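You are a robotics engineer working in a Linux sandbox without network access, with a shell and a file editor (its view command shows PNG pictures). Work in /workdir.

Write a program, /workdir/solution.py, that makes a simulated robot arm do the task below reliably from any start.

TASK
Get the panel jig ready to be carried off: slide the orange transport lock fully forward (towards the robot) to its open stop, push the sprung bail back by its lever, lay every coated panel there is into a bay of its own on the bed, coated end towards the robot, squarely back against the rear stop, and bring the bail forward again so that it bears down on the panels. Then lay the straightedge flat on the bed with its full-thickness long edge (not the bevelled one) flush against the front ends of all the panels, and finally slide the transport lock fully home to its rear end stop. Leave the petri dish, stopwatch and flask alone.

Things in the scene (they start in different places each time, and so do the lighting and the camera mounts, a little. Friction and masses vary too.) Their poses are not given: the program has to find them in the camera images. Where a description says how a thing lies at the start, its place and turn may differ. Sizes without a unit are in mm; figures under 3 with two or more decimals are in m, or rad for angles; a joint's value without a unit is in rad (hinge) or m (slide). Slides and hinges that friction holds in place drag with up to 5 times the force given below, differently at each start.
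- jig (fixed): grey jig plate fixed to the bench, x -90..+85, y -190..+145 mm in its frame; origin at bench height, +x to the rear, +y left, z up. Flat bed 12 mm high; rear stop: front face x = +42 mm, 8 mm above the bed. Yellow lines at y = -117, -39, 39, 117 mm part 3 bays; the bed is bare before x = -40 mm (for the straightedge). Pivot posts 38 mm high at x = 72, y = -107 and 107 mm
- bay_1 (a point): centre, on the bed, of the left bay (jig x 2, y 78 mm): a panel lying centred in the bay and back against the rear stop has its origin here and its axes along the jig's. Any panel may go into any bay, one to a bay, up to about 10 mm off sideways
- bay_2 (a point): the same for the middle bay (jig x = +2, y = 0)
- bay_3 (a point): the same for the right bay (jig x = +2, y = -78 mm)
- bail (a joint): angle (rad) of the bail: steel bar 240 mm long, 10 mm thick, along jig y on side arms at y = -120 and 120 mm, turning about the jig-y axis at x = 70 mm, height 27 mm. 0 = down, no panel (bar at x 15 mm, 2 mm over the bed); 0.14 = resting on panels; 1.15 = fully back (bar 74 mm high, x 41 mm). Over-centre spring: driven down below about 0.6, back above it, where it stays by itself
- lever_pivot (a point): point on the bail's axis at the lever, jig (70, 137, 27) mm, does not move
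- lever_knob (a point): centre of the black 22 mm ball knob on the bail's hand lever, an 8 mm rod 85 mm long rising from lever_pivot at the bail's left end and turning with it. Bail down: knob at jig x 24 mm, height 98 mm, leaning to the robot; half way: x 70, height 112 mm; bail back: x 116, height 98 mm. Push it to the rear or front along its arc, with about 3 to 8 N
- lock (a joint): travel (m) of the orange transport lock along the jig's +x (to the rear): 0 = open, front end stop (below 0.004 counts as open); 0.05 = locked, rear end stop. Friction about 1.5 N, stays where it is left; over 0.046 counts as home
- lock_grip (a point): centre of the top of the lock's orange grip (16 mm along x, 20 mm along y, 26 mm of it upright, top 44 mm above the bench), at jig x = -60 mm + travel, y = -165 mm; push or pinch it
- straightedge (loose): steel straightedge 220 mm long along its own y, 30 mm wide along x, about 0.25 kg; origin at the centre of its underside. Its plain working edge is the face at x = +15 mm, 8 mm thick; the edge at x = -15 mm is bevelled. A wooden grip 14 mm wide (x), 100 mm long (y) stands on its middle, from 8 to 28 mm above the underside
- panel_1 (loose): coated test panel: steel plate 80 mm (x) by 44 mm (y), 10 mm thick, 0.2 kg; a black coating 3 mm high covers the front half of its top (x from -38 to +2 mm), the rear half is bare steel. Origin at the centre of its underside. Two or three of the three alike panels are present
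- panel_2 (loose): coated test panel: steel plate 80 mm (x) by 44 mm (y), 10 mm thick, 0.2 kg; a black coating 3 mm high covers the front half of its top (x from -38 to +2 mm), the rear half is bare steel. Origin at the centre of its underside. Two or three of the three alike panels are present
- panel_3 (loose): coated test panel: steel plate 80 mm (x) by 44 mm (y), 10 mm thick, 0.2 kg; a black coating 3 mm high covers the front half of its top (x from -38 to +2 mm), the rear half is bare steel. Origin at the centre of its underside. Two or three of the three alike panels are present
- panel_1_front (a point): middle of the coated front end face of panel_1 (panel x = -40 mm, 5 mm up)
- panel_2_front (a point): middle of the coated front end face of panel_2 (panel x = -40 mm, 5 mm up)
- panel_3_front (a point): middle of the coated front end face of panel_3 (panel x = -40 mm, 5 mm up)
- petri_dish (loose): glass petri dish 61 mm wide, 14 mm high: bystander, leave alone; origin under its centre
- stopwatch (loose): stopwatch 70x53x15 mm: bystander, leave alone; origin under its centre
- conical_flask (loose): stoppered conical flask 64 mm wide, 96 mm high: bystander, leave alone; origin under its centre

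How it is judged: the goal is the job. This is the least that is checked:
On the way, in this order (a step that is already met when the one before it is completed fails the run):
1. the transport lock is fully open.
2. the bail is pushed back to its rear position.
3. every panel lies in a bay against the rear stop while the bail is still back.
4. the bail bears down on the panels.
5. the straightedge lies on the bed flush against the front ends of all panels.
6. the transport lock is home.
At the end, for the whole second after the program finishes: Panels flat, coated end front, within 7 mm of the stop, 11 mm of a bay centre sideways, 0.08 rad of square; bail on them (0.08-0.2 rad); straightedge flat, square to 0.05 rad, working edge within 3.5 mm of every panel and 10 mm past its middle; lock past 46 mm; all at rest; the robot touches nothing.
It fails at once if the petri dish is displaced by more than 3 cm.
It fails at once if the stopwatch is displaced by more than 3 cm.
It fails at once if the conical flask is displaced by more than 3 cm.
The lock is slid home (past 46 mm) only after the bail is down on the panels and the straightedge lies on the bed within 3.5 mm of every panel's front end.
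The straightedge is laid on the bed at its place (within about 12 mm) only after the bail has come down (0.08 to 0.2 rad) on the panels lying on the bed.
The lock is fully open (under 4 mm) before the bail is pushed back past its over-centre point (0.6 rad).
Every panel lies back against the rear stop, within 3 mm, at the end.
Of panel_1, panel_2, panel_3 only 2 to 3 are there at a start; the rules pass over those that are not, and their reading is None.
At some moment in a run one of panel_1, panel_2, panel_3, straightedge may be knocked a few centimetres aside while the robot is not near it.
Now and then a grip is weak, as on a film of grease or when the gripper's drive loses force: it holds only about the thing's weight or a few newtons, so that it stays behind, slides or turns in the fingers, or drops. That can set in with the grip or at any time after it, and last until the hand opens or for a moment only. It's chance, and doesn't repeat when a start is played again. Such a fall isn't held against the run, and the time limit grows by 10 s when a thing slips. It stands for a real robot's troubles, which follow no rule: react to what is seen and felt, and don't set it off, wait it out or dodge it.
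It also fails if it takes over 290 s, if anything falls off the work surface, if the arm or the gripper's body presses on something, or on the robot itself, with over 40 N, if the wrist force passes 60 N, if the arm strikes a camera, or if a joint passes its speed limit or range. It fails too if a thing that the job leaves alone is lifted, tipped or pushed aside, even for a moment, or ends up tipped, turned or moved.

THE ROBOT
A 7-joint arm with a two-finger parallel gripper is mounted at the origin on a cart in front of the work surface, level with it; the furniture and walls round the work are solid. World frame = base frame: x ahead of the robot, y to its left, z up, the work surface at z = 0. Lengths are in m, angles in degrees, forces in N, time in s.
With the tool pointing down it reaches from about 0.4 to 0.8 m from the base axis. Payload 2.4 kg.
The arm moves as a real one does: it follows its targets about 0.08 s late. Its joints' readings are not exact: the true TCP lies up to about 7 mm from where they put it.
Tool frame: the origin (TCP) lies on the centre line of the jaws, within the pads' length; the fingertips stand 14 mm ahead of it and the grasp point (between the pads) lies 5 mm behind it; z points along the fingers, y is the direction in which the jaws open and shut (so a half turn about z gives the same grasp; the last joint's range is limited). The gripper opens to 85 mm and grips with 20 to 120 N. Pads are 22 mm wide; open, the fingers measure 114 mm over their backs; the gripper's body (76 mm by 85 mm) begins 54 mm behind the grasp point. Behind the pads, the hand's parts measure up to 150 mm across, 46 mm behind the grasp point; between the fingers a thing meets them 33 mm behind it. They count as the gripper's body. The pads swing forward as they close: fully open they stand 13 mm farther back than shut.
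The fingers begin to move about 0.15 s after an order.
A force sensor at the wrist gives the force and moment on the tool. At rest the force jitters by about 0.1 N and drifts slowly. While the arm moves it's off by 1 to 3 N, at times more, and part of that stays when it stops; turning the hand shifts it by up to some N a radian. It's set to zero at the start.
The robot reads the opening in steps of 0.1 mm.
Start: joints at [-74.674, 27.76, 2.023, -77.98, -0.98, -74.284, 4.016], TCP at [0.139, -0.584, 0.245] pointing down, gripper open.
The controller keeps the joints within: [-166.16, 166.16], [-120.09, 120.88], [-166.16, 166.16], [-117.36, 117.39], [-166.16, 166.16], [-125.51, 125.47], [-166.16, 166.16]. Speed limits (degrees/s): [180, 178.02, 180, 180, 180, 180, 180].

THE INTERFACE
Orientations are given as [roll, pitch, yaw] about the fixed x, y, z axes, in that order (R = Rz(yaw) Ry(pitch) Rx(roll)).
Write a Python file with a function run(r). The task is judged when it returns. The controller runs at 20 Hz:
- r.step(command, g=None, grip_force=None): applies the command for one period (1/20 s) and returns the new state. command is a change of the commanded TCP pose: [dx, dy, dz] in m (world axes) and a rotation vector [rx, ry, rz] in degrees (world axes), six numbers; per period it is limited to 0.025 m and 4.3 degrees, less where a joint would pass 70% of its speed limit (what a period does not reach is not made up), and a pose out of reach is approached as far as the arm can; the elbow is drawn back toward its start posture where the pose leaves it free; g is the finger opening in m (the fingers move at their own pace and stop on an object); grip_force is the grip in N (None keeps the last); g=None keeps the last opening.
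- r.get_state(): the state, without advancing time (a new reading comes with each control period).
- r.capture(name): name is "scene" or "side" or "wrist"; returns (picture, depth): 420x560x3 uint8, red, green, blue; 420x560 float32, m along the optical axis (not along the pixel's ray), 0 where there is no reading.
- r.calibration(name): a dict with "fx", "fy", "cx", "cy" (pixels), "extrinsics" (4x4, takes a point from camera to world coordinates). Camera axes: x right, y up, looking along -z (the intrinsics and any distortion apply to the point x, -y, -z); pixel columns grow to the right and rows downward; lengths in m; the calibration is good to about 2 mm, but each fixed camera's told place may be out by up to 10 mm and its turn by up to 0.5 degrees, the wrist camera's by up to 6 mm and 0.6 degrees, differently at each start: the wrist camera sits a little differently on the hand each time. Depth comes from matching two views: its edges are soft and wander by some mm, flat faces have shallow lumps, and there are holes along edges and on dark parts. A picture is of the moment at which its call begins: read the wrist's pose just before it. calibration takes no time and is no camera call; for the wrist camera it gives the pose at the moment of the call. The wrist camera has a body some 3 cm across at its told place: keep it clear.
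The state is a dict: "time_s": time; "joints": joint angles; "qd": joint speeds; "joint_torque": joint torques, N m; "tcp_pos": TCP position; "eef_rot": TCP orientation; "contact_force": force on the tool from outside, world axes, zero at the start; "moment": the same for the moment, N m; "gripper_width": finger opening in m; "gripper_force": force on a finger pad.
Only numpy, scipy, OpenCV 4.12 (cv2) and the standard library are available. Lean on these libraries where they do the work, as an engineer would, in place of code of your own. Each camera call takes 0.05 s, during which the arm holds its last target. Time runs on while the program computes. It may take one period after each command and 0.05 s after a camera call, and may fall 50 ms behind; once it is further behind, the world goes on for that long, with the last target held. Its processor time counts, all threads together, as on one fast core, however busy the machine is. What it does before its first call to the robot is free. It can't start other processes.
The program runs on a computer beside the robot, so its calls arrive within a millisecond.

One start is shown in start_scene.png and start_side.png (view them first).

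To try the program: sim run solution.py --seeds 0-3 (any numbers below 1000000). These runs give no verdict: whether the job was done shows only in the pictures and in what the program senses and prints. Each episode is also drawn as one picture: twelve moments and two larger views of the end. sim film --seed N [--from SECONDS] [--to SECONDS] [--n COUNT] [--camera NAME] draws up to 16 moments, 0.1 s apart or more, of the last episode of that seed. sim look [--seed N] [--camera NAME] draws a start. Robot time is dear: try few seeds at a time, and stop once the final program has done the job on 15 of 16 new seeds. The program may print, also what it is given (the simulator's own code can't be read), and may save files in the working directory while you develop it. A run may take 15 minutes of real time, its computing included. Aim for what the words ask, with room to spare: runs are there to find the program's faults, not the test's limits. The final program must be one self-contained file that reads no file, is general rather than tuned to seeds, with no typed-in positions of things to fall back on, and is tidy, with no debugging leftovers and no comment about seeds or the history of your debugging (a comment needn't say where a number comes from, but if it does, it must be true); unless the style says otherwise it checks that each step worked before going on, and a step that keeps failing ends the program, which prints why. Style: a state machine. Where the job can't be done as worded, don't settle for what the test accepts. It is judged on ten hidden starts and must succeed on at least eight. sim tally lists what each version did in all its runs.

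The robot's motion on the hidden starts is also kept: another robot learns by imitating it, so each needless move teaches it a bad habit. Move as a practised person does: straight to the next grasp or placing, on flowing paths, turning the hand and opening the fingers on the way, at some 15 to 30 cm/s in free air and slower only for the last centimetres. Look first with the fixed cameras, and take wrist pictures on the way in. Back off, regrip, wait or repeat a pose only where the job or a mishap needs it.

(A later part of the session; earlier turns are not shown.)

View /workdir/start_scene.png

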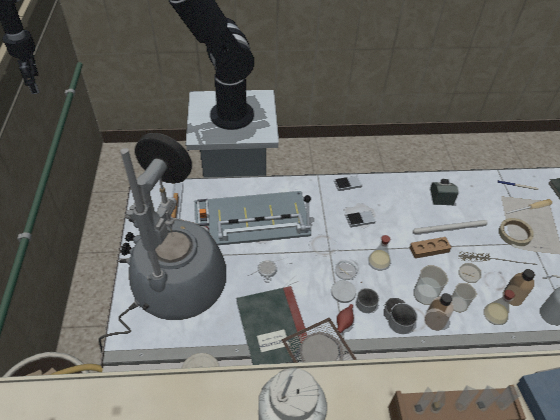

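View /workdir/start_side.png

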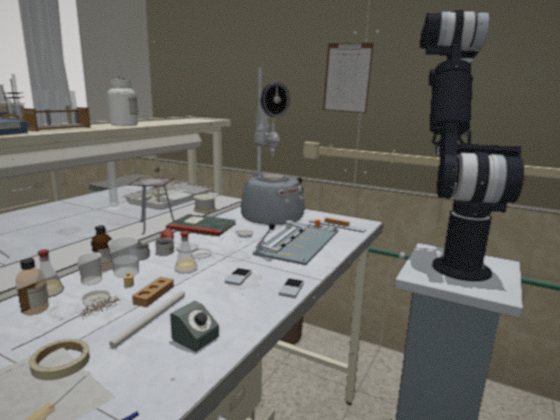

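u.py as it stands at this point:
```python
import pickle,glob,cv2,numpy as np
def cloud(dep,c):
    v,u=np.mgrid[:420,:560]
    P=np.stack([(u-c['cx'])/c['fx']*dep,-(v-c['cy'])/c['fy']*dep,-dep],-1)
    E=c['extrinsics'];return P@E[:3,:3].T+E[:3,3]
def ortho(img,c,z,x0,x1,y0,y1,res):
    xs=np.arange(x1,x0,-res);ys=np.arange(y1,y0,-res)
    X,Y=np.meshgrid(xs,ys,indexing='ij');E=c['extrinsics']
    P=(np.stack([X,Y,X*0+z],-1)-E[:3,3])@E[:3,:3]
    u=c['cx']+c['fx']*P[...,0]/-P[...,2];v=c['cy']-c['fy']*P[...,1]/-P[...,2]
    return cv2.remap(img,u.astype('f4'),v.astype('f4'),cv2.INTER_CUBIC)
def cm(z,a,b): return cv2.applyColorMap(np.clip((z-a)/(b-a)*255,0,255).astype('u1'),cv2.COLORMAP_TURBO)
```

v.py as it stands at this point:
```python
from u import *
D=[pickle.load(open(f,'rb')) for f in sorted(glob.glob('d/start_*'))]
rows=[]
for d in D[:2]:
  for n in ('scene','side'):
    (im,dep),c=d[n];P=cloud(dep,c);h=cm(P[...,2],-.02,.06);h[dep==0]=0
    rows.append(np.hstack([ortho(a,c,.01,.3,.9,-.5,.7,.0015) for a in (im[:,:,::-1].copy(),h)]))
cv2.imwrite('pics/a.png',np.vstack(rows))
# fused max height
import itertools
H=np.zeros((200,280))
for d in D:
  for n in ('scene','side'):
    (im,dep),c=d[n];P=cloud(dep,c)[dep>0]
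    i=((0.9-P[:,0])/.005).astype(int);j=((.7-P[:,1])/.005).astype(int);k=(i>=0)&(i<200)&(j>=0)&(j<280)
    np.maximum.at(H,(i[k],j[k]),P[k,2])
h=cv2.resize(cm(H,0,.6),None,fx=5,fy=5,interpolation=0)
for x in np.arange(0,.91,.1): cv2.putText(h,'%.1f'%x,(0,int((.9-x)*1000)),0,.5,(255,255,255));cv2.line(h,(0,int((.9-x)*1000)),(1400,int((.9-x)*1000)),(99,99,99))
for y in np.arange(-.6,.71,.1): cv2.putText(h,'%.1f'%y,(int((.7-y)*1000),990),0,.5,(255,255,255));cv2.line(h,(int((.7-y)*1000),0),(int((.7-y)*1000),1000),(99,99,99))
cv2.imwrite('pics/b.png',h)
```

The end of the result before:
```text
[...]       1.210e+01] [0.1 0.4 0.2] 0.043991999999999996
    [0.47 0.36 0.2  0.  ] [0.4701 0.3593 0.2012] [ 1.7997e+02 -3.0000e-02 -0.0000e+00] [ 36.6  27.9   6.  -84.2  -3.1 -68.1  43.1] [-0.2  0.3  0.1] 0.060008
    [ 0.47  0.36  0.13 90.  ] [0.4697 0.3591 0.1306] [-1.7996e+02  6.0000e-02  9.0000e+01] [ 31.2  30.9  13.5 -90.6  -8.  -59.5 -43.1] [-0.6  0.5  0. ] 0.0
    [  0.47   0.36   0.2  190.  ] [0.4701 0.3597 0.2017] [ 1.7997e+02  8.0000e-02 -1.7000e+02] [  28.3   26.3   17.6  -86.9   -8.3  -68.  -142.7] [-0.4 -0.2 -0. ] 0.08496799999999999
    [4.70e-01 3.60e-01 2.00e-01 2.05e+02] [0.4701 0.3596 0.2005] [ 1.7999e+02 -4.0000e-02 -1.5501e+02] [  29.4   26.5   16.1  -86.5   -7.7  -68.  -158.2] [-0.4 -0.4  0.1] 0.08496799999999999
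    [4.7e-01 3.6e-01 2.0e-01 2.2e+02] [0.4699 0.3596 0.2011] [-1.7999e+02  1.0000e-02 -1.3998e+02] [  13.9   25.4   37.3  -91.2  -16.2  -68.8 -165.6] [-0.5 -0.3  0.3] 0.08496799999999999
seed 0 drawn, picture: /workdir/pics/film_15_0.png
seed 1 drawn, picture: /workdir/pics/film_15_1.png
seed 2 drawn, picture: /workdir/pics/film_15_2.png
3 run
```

```bash
cd /workdir; cat > v.py <<'E'
from u import *
from scipy.spatial.transform import Rotation as Ro
for k in ('47038','09969','63063'):
    log,shots=pickle.load(open(f'd/ex1_{k}.pk','rb'))
    W=[s for s in shots if s[1]=='wrist'][1:]
    ims=[s[4][0][:,:,::-1] for s in W]
    cv2.imwrite(f'pics/w{k}.png',np.vstack([np.hstack(ims[i*3:i*3+3]) for i in range(3)]))
    hs=[]
    for s in W:
        h=cm(cloud(s[4][1],s[3])[...,2],-.01,.05);h[s[4][1]==0]=0;hs.append(h)
    cv2.imwrite(f'pics/h{k}.png',np.vstack([np.hstack(hs[i*3:i*3+3]) for i in range(3)]))
    for s in W[:3]:
        T=np.eye(4);T[:3,:3]=Ro.from_euler('xyz',s[2]['eef_rot'],degrees=True).as_matrix();T[:3,3]=s[2]['tcp_pos']
        X=np.linalg.inv(T)@s[3]['extrinsics'];print(X[:3,3].round(5),Ro.from_matrix(X[:3,:3]).as_euler('xyz',degrees=True).round(3),s[3]['cx'],s[3]['cy'],s[3]['fx'])
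for c,s in log[:60:2]: print(s['time_s'],c.round(4),(s['tcp_pos']-c[:3]).round(4),s['contact_force'].round(1))
E
python3 v.py
```

View /workdir/pics/w47038.png

View /workdir/pics/h47038.png

View /workdir/pics/w09969.png

```text
[ 0.07885 -0.01596 -0.12946] [1.62224e+02 1.07000e-01 9.00100e+01] 272.9002267819805 213.67170190548183 347.2445802386645
[ 0.07885 -0.01596 -0.12946] [1.62223e+02 1.07000e-01 9.00100e+01] 272.9002267819805 213.67170190548183 347.2445802386645
[ 0.07885 -0.01596 -0.12946] [1.62223e+02 1.07000e-01 9.00100e+01] 272.9002267819805 213.67170190548183 347.2445802386645
[ 0.07885 -0.01595 -0.12946] [1.62223e+02 1.07000e-01 9.00110e+01] 272.9002267819805 213.67170190548183 347.2445802386645
[ 0.07885 -0.01595 -0.12946] [1.62223e+02 1.07000e-01 9.00100e+01] 272.9002267819805 213.67170190548183 347.2445802386645
[ 0.07885 -0.01595 -0.12946] [1.62223e+02 1.07000e-01 9.00100e+01] 272.9002267819805 213.67170190548183 347.2445802386645
[ 0.07885 -0.01595 -0.12947] [1.62223e+02 1.07000e-01 9.00110e+01] 272.9002267819805 213.67170190548183 347.2445802386645
[ 0.07884 -0.01595 -0.12947] [1.62223e+02 1.07000e-01 9.00100e+01] 272.9002267819805 213.67170190548183 347.2445802386645
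[ 0.07884 -0.01595 -0.12947] [1.62223e+02 1.07000e-01 9.00110e+01] 272.9002267819805 213.67170190548183 347.2445802386645
0.2 [  0.1393  -0.5829   0.2443 -76.597 ] [-0.0003 -0.0004  0.    ] [-0.1 -0.1 -0.1]
0.3 [  0.1417  -0.5801   0.2441 -76.6004] [-0.0022 -0.0027  0.0002] [-0.4 -0.4 -0.1]
0.4 [  0.1463  -0.5746   0.2437 -76.607 ] [-0.0037 -0.0046  0.0003] [-0.4 -0.4 -0.4]
0.5 [  0.1529  -0.5668   0.2431 -76.6165] [-0.0049 -0.006   0.0007] [-0.2 -0.5 -0.1]
0.6 [  0.1613  -0.5568   0.2424 -76.6286] [-0.006  -0.0073  0.0012] [-0.6 -0.2 -0. ]
0.7 [  0.1714  -0.5448   0.2415 -76.6431] [-0.0068 -0.0084  0.0015] [ 0.4 -0.1  0.3]
0.8 [  0.1829  -0.5312   0.2405 -76.6596] [-0.0076 -0.0095  0.0017] [-0.4 -0.3  0.9]
0.9 [  0.1956  -0.5161   0.2394 -76.6779] [-0.0084 -0.0104  0.0018] [ 0.3 -0.8  0.3]
1.0 [  0.2094  -0.4997   0.2382 -76.6977] [-0.0091 -0.0112  0.0019] [-0.1  0.1  0.6]
1.1 [  0.2241  -0.4823   0.2369 -76.7188] [-0.0102 -0.0119  0.0021] [ 0.1 -0.4  0.3]
1.2 [  0.2395  -0.4641   0.2356 -76.7408] [-0.0115 -0.0127  0.0022] [-0.9 -0.4 -0.1]
1.3 [  0.2553  -0.4454   0.2342 -76.7635] [-0.0118 -0.0131  0.0022] [ 0.  -1.2 -0.3]
1.4 [  0.2714  -0.4262   0.2329 -76.7866] [-0.0117 -0.0131  0.0022] [ 0.5 -1.  -1. ]
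1.5 [  0.2876  -0.407    0.2315 -76.8099] [-0.0116 -0.013   0.0022] [ 0.5 -0.6 -0.7]
1.6 [  0.3037  -0.3879   0.2301 -76.833 ] [-0.0115 -0.0129  0.0022] [ 0.1  0.6 -0.3]
1.7 [  0.3195  -0.3692   0.2287 -76.8557] [-0.0113 -0.0126  0.0022] [ 0.2 -0.5 -0.5]
1.8 [  0.3349  -0.351    0.2274 -76.8778] [-0.011  -0.0122  0.0022] [-0.2  0.1 -0.2]
1.9 [  0.3495  -0.3336   0.2261 -76.8988] [-0.0105 -0.0116  0.0022] [-0.3 -0.3  1.1]
2.0 [  0.3633  -0.3172   0.2249 -76.9186] [-0.0099 -0.0109  0.0021] [-0.8  0.6 -0.3]
2.1 [  0.3761  -0.3021   0.2238 -76.937 ] [-0.0091 -0.01    0.002 ] [ 0.4  0.1 -0.4]
2.2 [  0.3876  -0.2884   0.2228 -76.9535] [-0.0083 -0.0089  0.0022] [-0.   0.7 -0.6]
2.3 [  0.3977  -0.2765   0.2219 -76.9679] [-0.0073 -0.0077  0.0027] [0.7 0.  0.1]
2.4 [  0.4061  -0.2665   0.2212 -76.98  ] [-0.0067 -0.006   0.0023] [-0.5  0.3  0.2]
2.5 [  0.4127  -0.2587   0.2206 -76.9895] [-0.0056 -0.0044  0.0016] [ 0.   0.  -0.1]
2.6 [  0.4173  -0.2532   0.2202 -76.9961] [-0.0035 -0.0031  0.0014] [ 0.2 -0.   0.2]
2.7 [  0.4197  -0.2504   0.22   -76.9996] [-0.0012 -0.001   0.0011] [0.1 0.  0. ]
2.8 [  0.42  -0.25   0.22 -77.  ] [0.0004 0.0005 0.0009] [ 0.2  0.3 -0.2]
2.9 [  0.42  -0.25   0.22 -77.  ] [-0.     -0.0005  0.0009] [-0.3 -0.  -0.2]
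3.0 [  0.42  -0.25   0.22 -77.  ] [-0.0002 -0.0008  0.001 ] [ 0.  -0.1 -0. ]
3.15 [  0.42    -0.2483   0.2197 -77.1656] [-0.0002 -0.0024  0.0012] [ 0.1 -0.5 -0.1]
```

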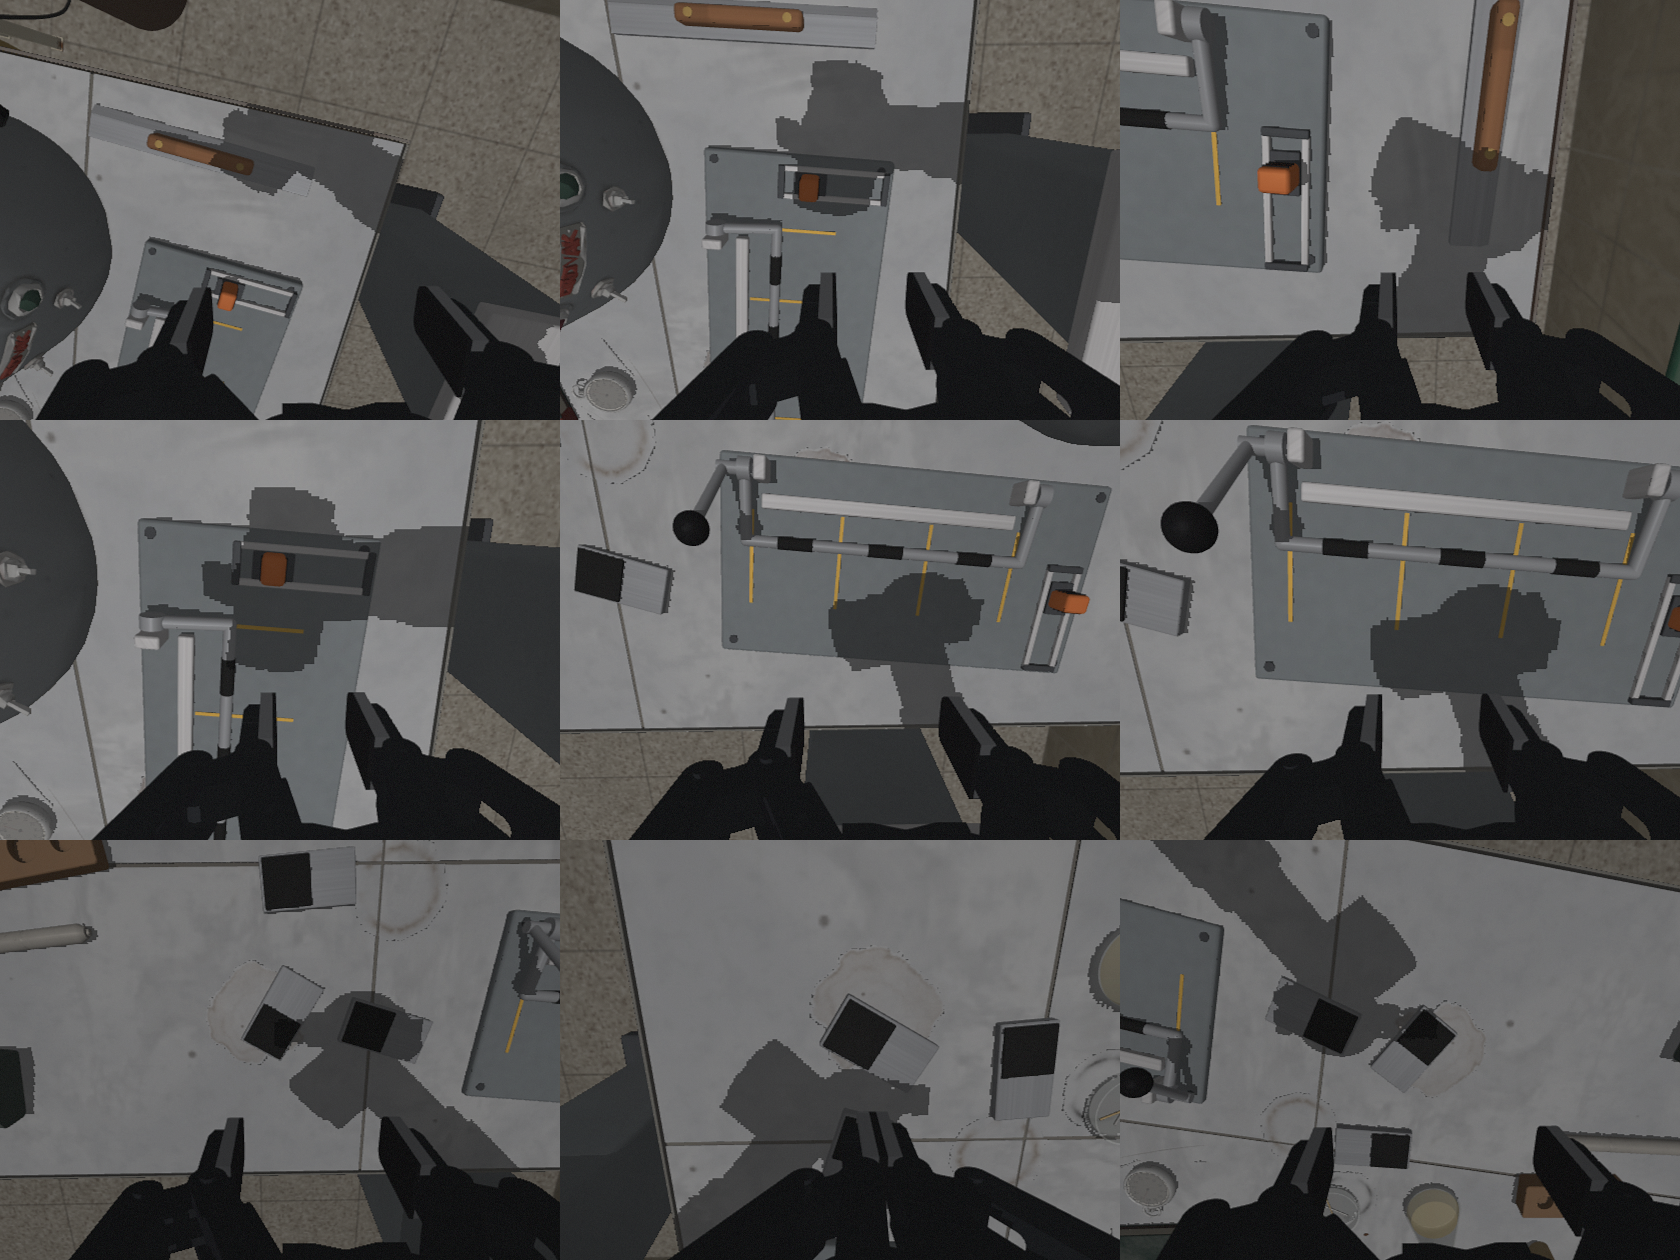

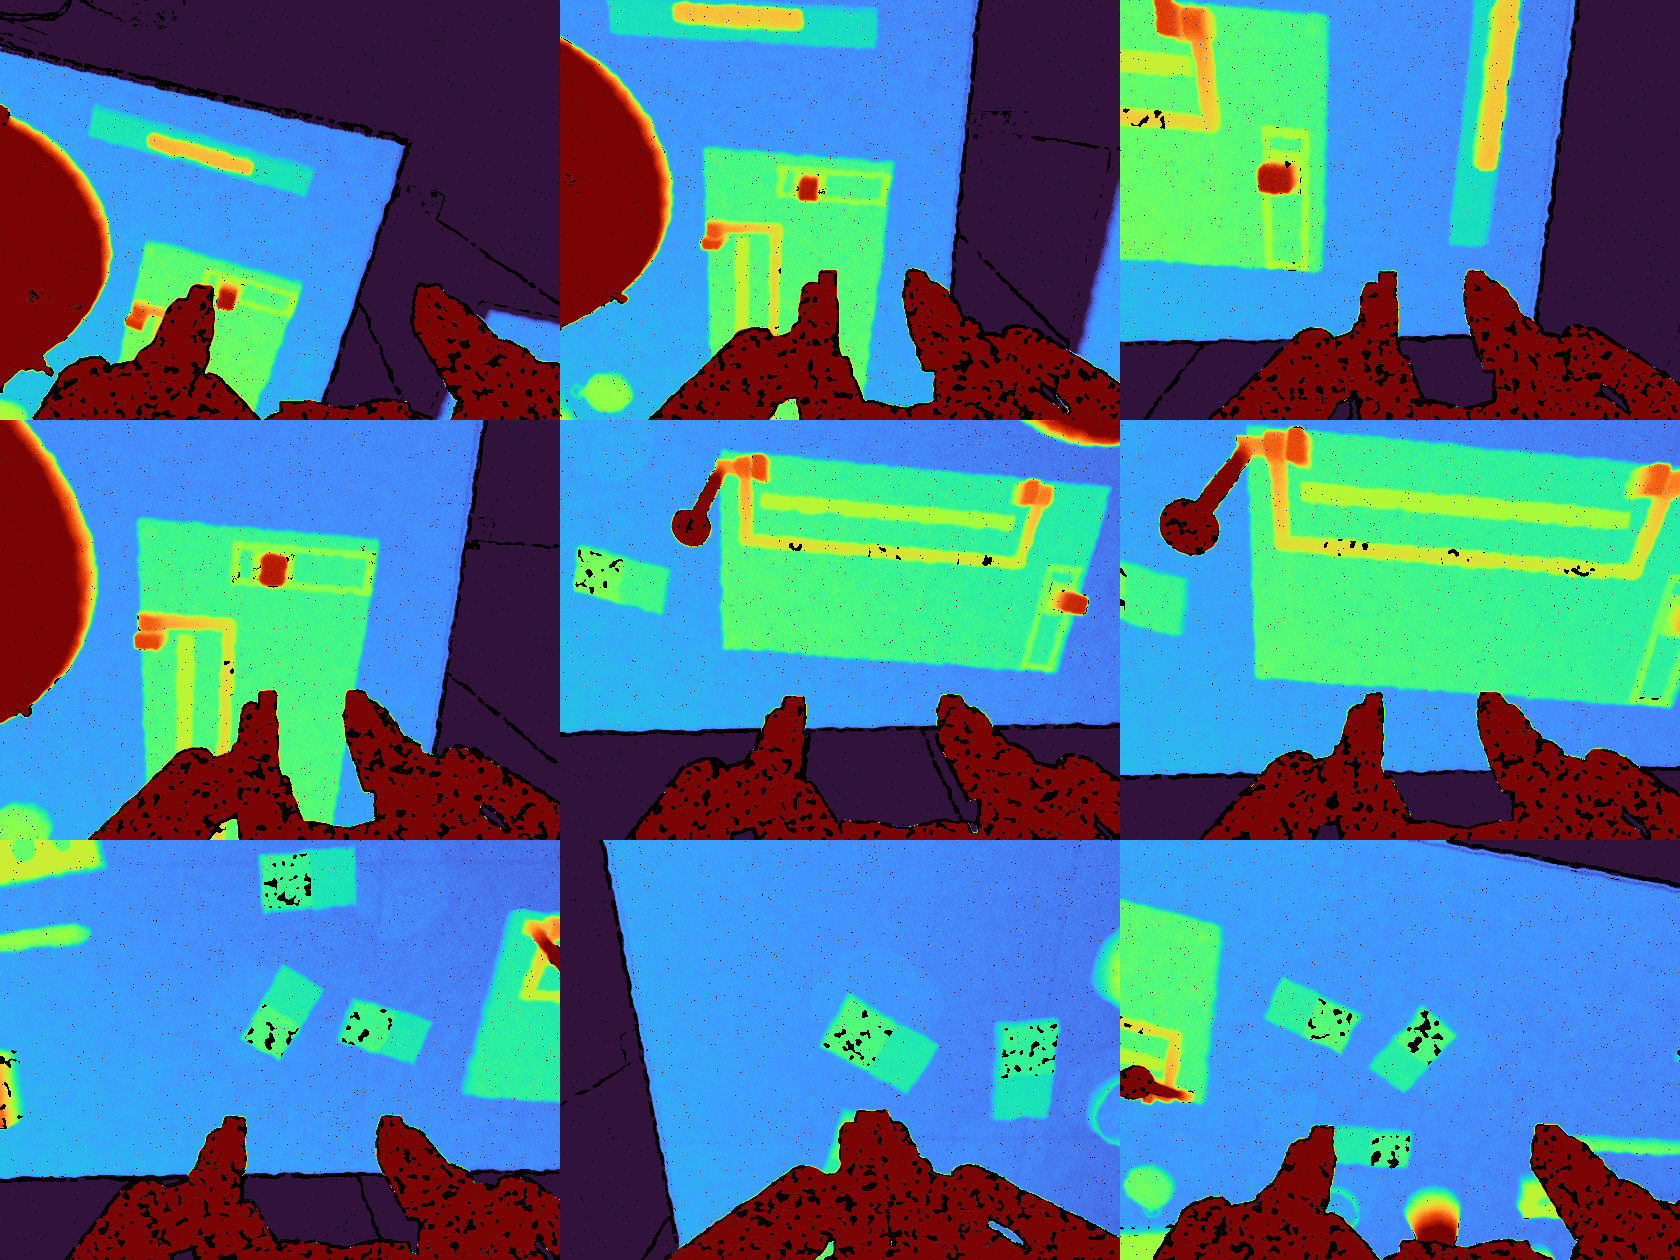

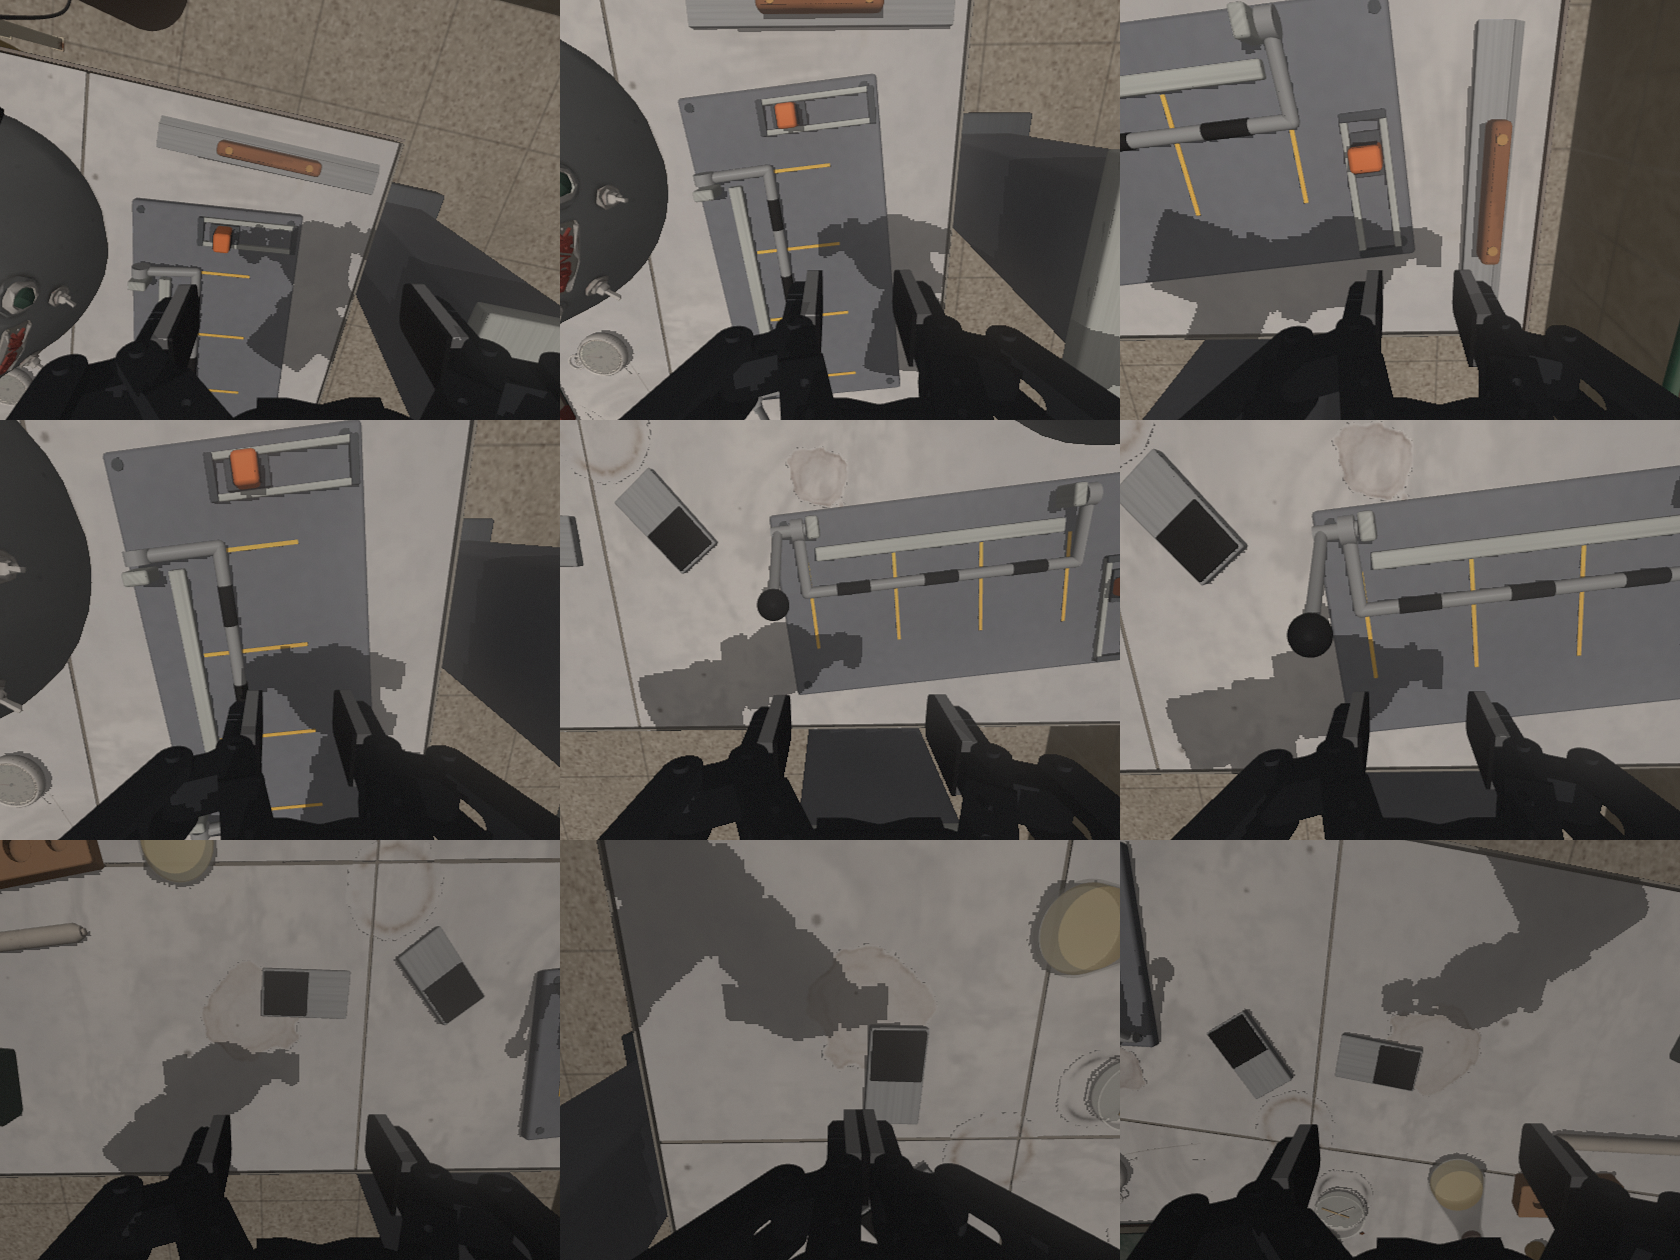

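```bash
cd /workdir; cat > v.py <<'E'
from u import *
from scipy.spatial.transform import Rotation as Ro
rows=[]
for k in ('47038','09969','63063'):
    log,shots=pickle.load(open(f'd/ex1_{k}.pk','rb'))
    W=[s for s in shots if s[1]=='wrist'][1:]
    row=[]
    for s in (W[0],W[2]):
        im,dep=s[4];P=cloud(dep,s[3]);h=cm(P[...,2],-.002,.012);h[dep==0]=0
        row+=[ortho(a,s[3],.008,.33,.66,-.33,-.17,.0006) for a in (cv2.convertScaleAbs(im[:,:,::-1].copy(),alpha=1.6),h)]
        hsv=cv2.cvtColor(im,cv2.COLOR_RGB2HSV)
        m=(hsv[...,1]>90)&(abs(P[...,2]-.028)<.005)&(P[...,1]<-.17)&(dep>0)
        q=P[m][:,:2];c=np.median(q,0);ax=np.linalg.svd(q-q.mean(0),full_matrices=False)[2][0]
        a=(P[...,:2]-c)@ax;b=(P[...,:2]-c)@[-ax[1],ax[0]]
        mm=(abs(a)>.06)&(abs(a)<.1)&(dep>0)&(P[...,2]<.02)&(P[...,2]>-.01)
        print(k,c.round(3),ax.round(2),[round(float(np.median(P[...,2][mm&(abs(b-t)<.001)]))*1e3,1) for t in np.arange(-.022,.023,.002)])
        print([int(np.median(im[mm&(abs(b-t)<.001)])) for t in np.arange(-.022,.023,.002)])
    rows.append(np.hstack(row))
cv2.imwrite('pics/a.png',np.vstack(rows))
D=[pickle.load(open(f,'rb')) for f in sorted(glob.glob('d/start_*'))]
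ims=[cv2.resize(cv2.convertScaleAbs(d['wrist'][0][0][260:,100:520,::-1].copy(),alpha=2.5),None,fx=2,fy=2) for d in D]
cv2.imwrite('pics/b.png',np.vstack([np.hstack(ims[i*2:i*2+2]) for i in range(4)]))
E
python3 v.py
```

View /workdir/pics/a.png

View /workdir/pics/b.png

```text
47038 [ 0.508 -0.265] [-1.    0.05] [2.1, 2.5, 4.8, 8.0, 10.0, 10.2, 10.2, 10.2, 10.2, 10.1, 10.0, 10.1, 10.1, 10.1, 10.2, 9.7, 8.4, 6.8, 3.7, 1.9, 1.6, 1.6, 1.6]
[135, 136, 129, 120, 120, 118, 119, 118, 119, 119, 120, 120, 120, 119, 98, 98, 97, 98, 79, 85, 136, 136, 135]
47038 [ 0.512 -0.267] [-1.    0.06] [1.2, 1.1, 1.1, 1.1, 4.5, 9.4, 9.4, 9.4, 9.2, 9.4, 9.3, 9.3, 9.2, 9.2, 9.1, 9.1, 9.2, 8.2, 6.7, 4.8, 1.8, 0.6, 0.6]
[72, 72, 72, 73, 67, 66, 66, 66, 67, 66, 67, 66, 65, 67, 68, 66, 64, 64, 64, 64, 69, 76, 76]
09969 [ 0.448 -0.275] [-0.99 -0.13] [3.2, 8.7, 3.6, 6.4, 4.1, 9.0, 9.1, 9.6, 10.1, 9.9, 10.0, 9.9, 9.3, 8.8, 8.4, 6.5, 9.0, 8.5, 8.7, 8.5, 8.0, 6.9, 4.2]
[144, 129, 139, 135, 139, 132, 128, 126, 123, 122, 122, 123, 123, 126, 128, 133, 129, 131, 132, 131, 127, 125, 126]
09969 [ 0.444 -0.273] [-1.   -0.06] [1.1, 1.0, 1.1, 0.9, 1.0, 0.9, 4.1, 8.8, 9.3, 9.4, 9.3, 9.3, 9.1, 9.2, 9.1, 8.9, 8.8, 8.7, 8.5, 7.5, 6.0, 3.3, 1.9]
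[162, 160, 159, 160, 160, 158, 104, 138, 142, 141, 142, 141, 141, 140, 138, 139, 140, 137, 130, 130, 131, 151, 158]
63063 [ 0.455 -0.259] [-1.    0.09] [-2.2, -1.7, -0.3, 2.9, 5.1, 6.0, 6.0, 6.1, 6.4, 6.2, 6.3, 6.2, 6.3, 6.4, 6.2, 6.1, 5.0, 3.4, 0.9, -2.0, -2.2, -2.3, -2.2]
[138, 137, 133, 122, 120, 119, 119, 121, 120, 120, 121, 120, 118, 119, 117, 90, 91, 91, 87, 85, 138, 139, 139]
63063 [ 0.458 -0.263] [-1.    0.09] [-1.7, -1.7, -1.7, -1.7, 0.4, 6.4, 6.7, 6.7, 6.7, 6.8, 6.8, 6.7, 6.7, 6.7, 6.6, 6.8, 6.8, 5.8, 4.3, 2.6, -0.1, -1.5, -1.6]
[130, 130, 130, 129, 112, 113, 111, 111, 113, 113, 113, 114, 113, 112, 111, 111, 95, 81, 82, 82, 79, 128, 131]
```

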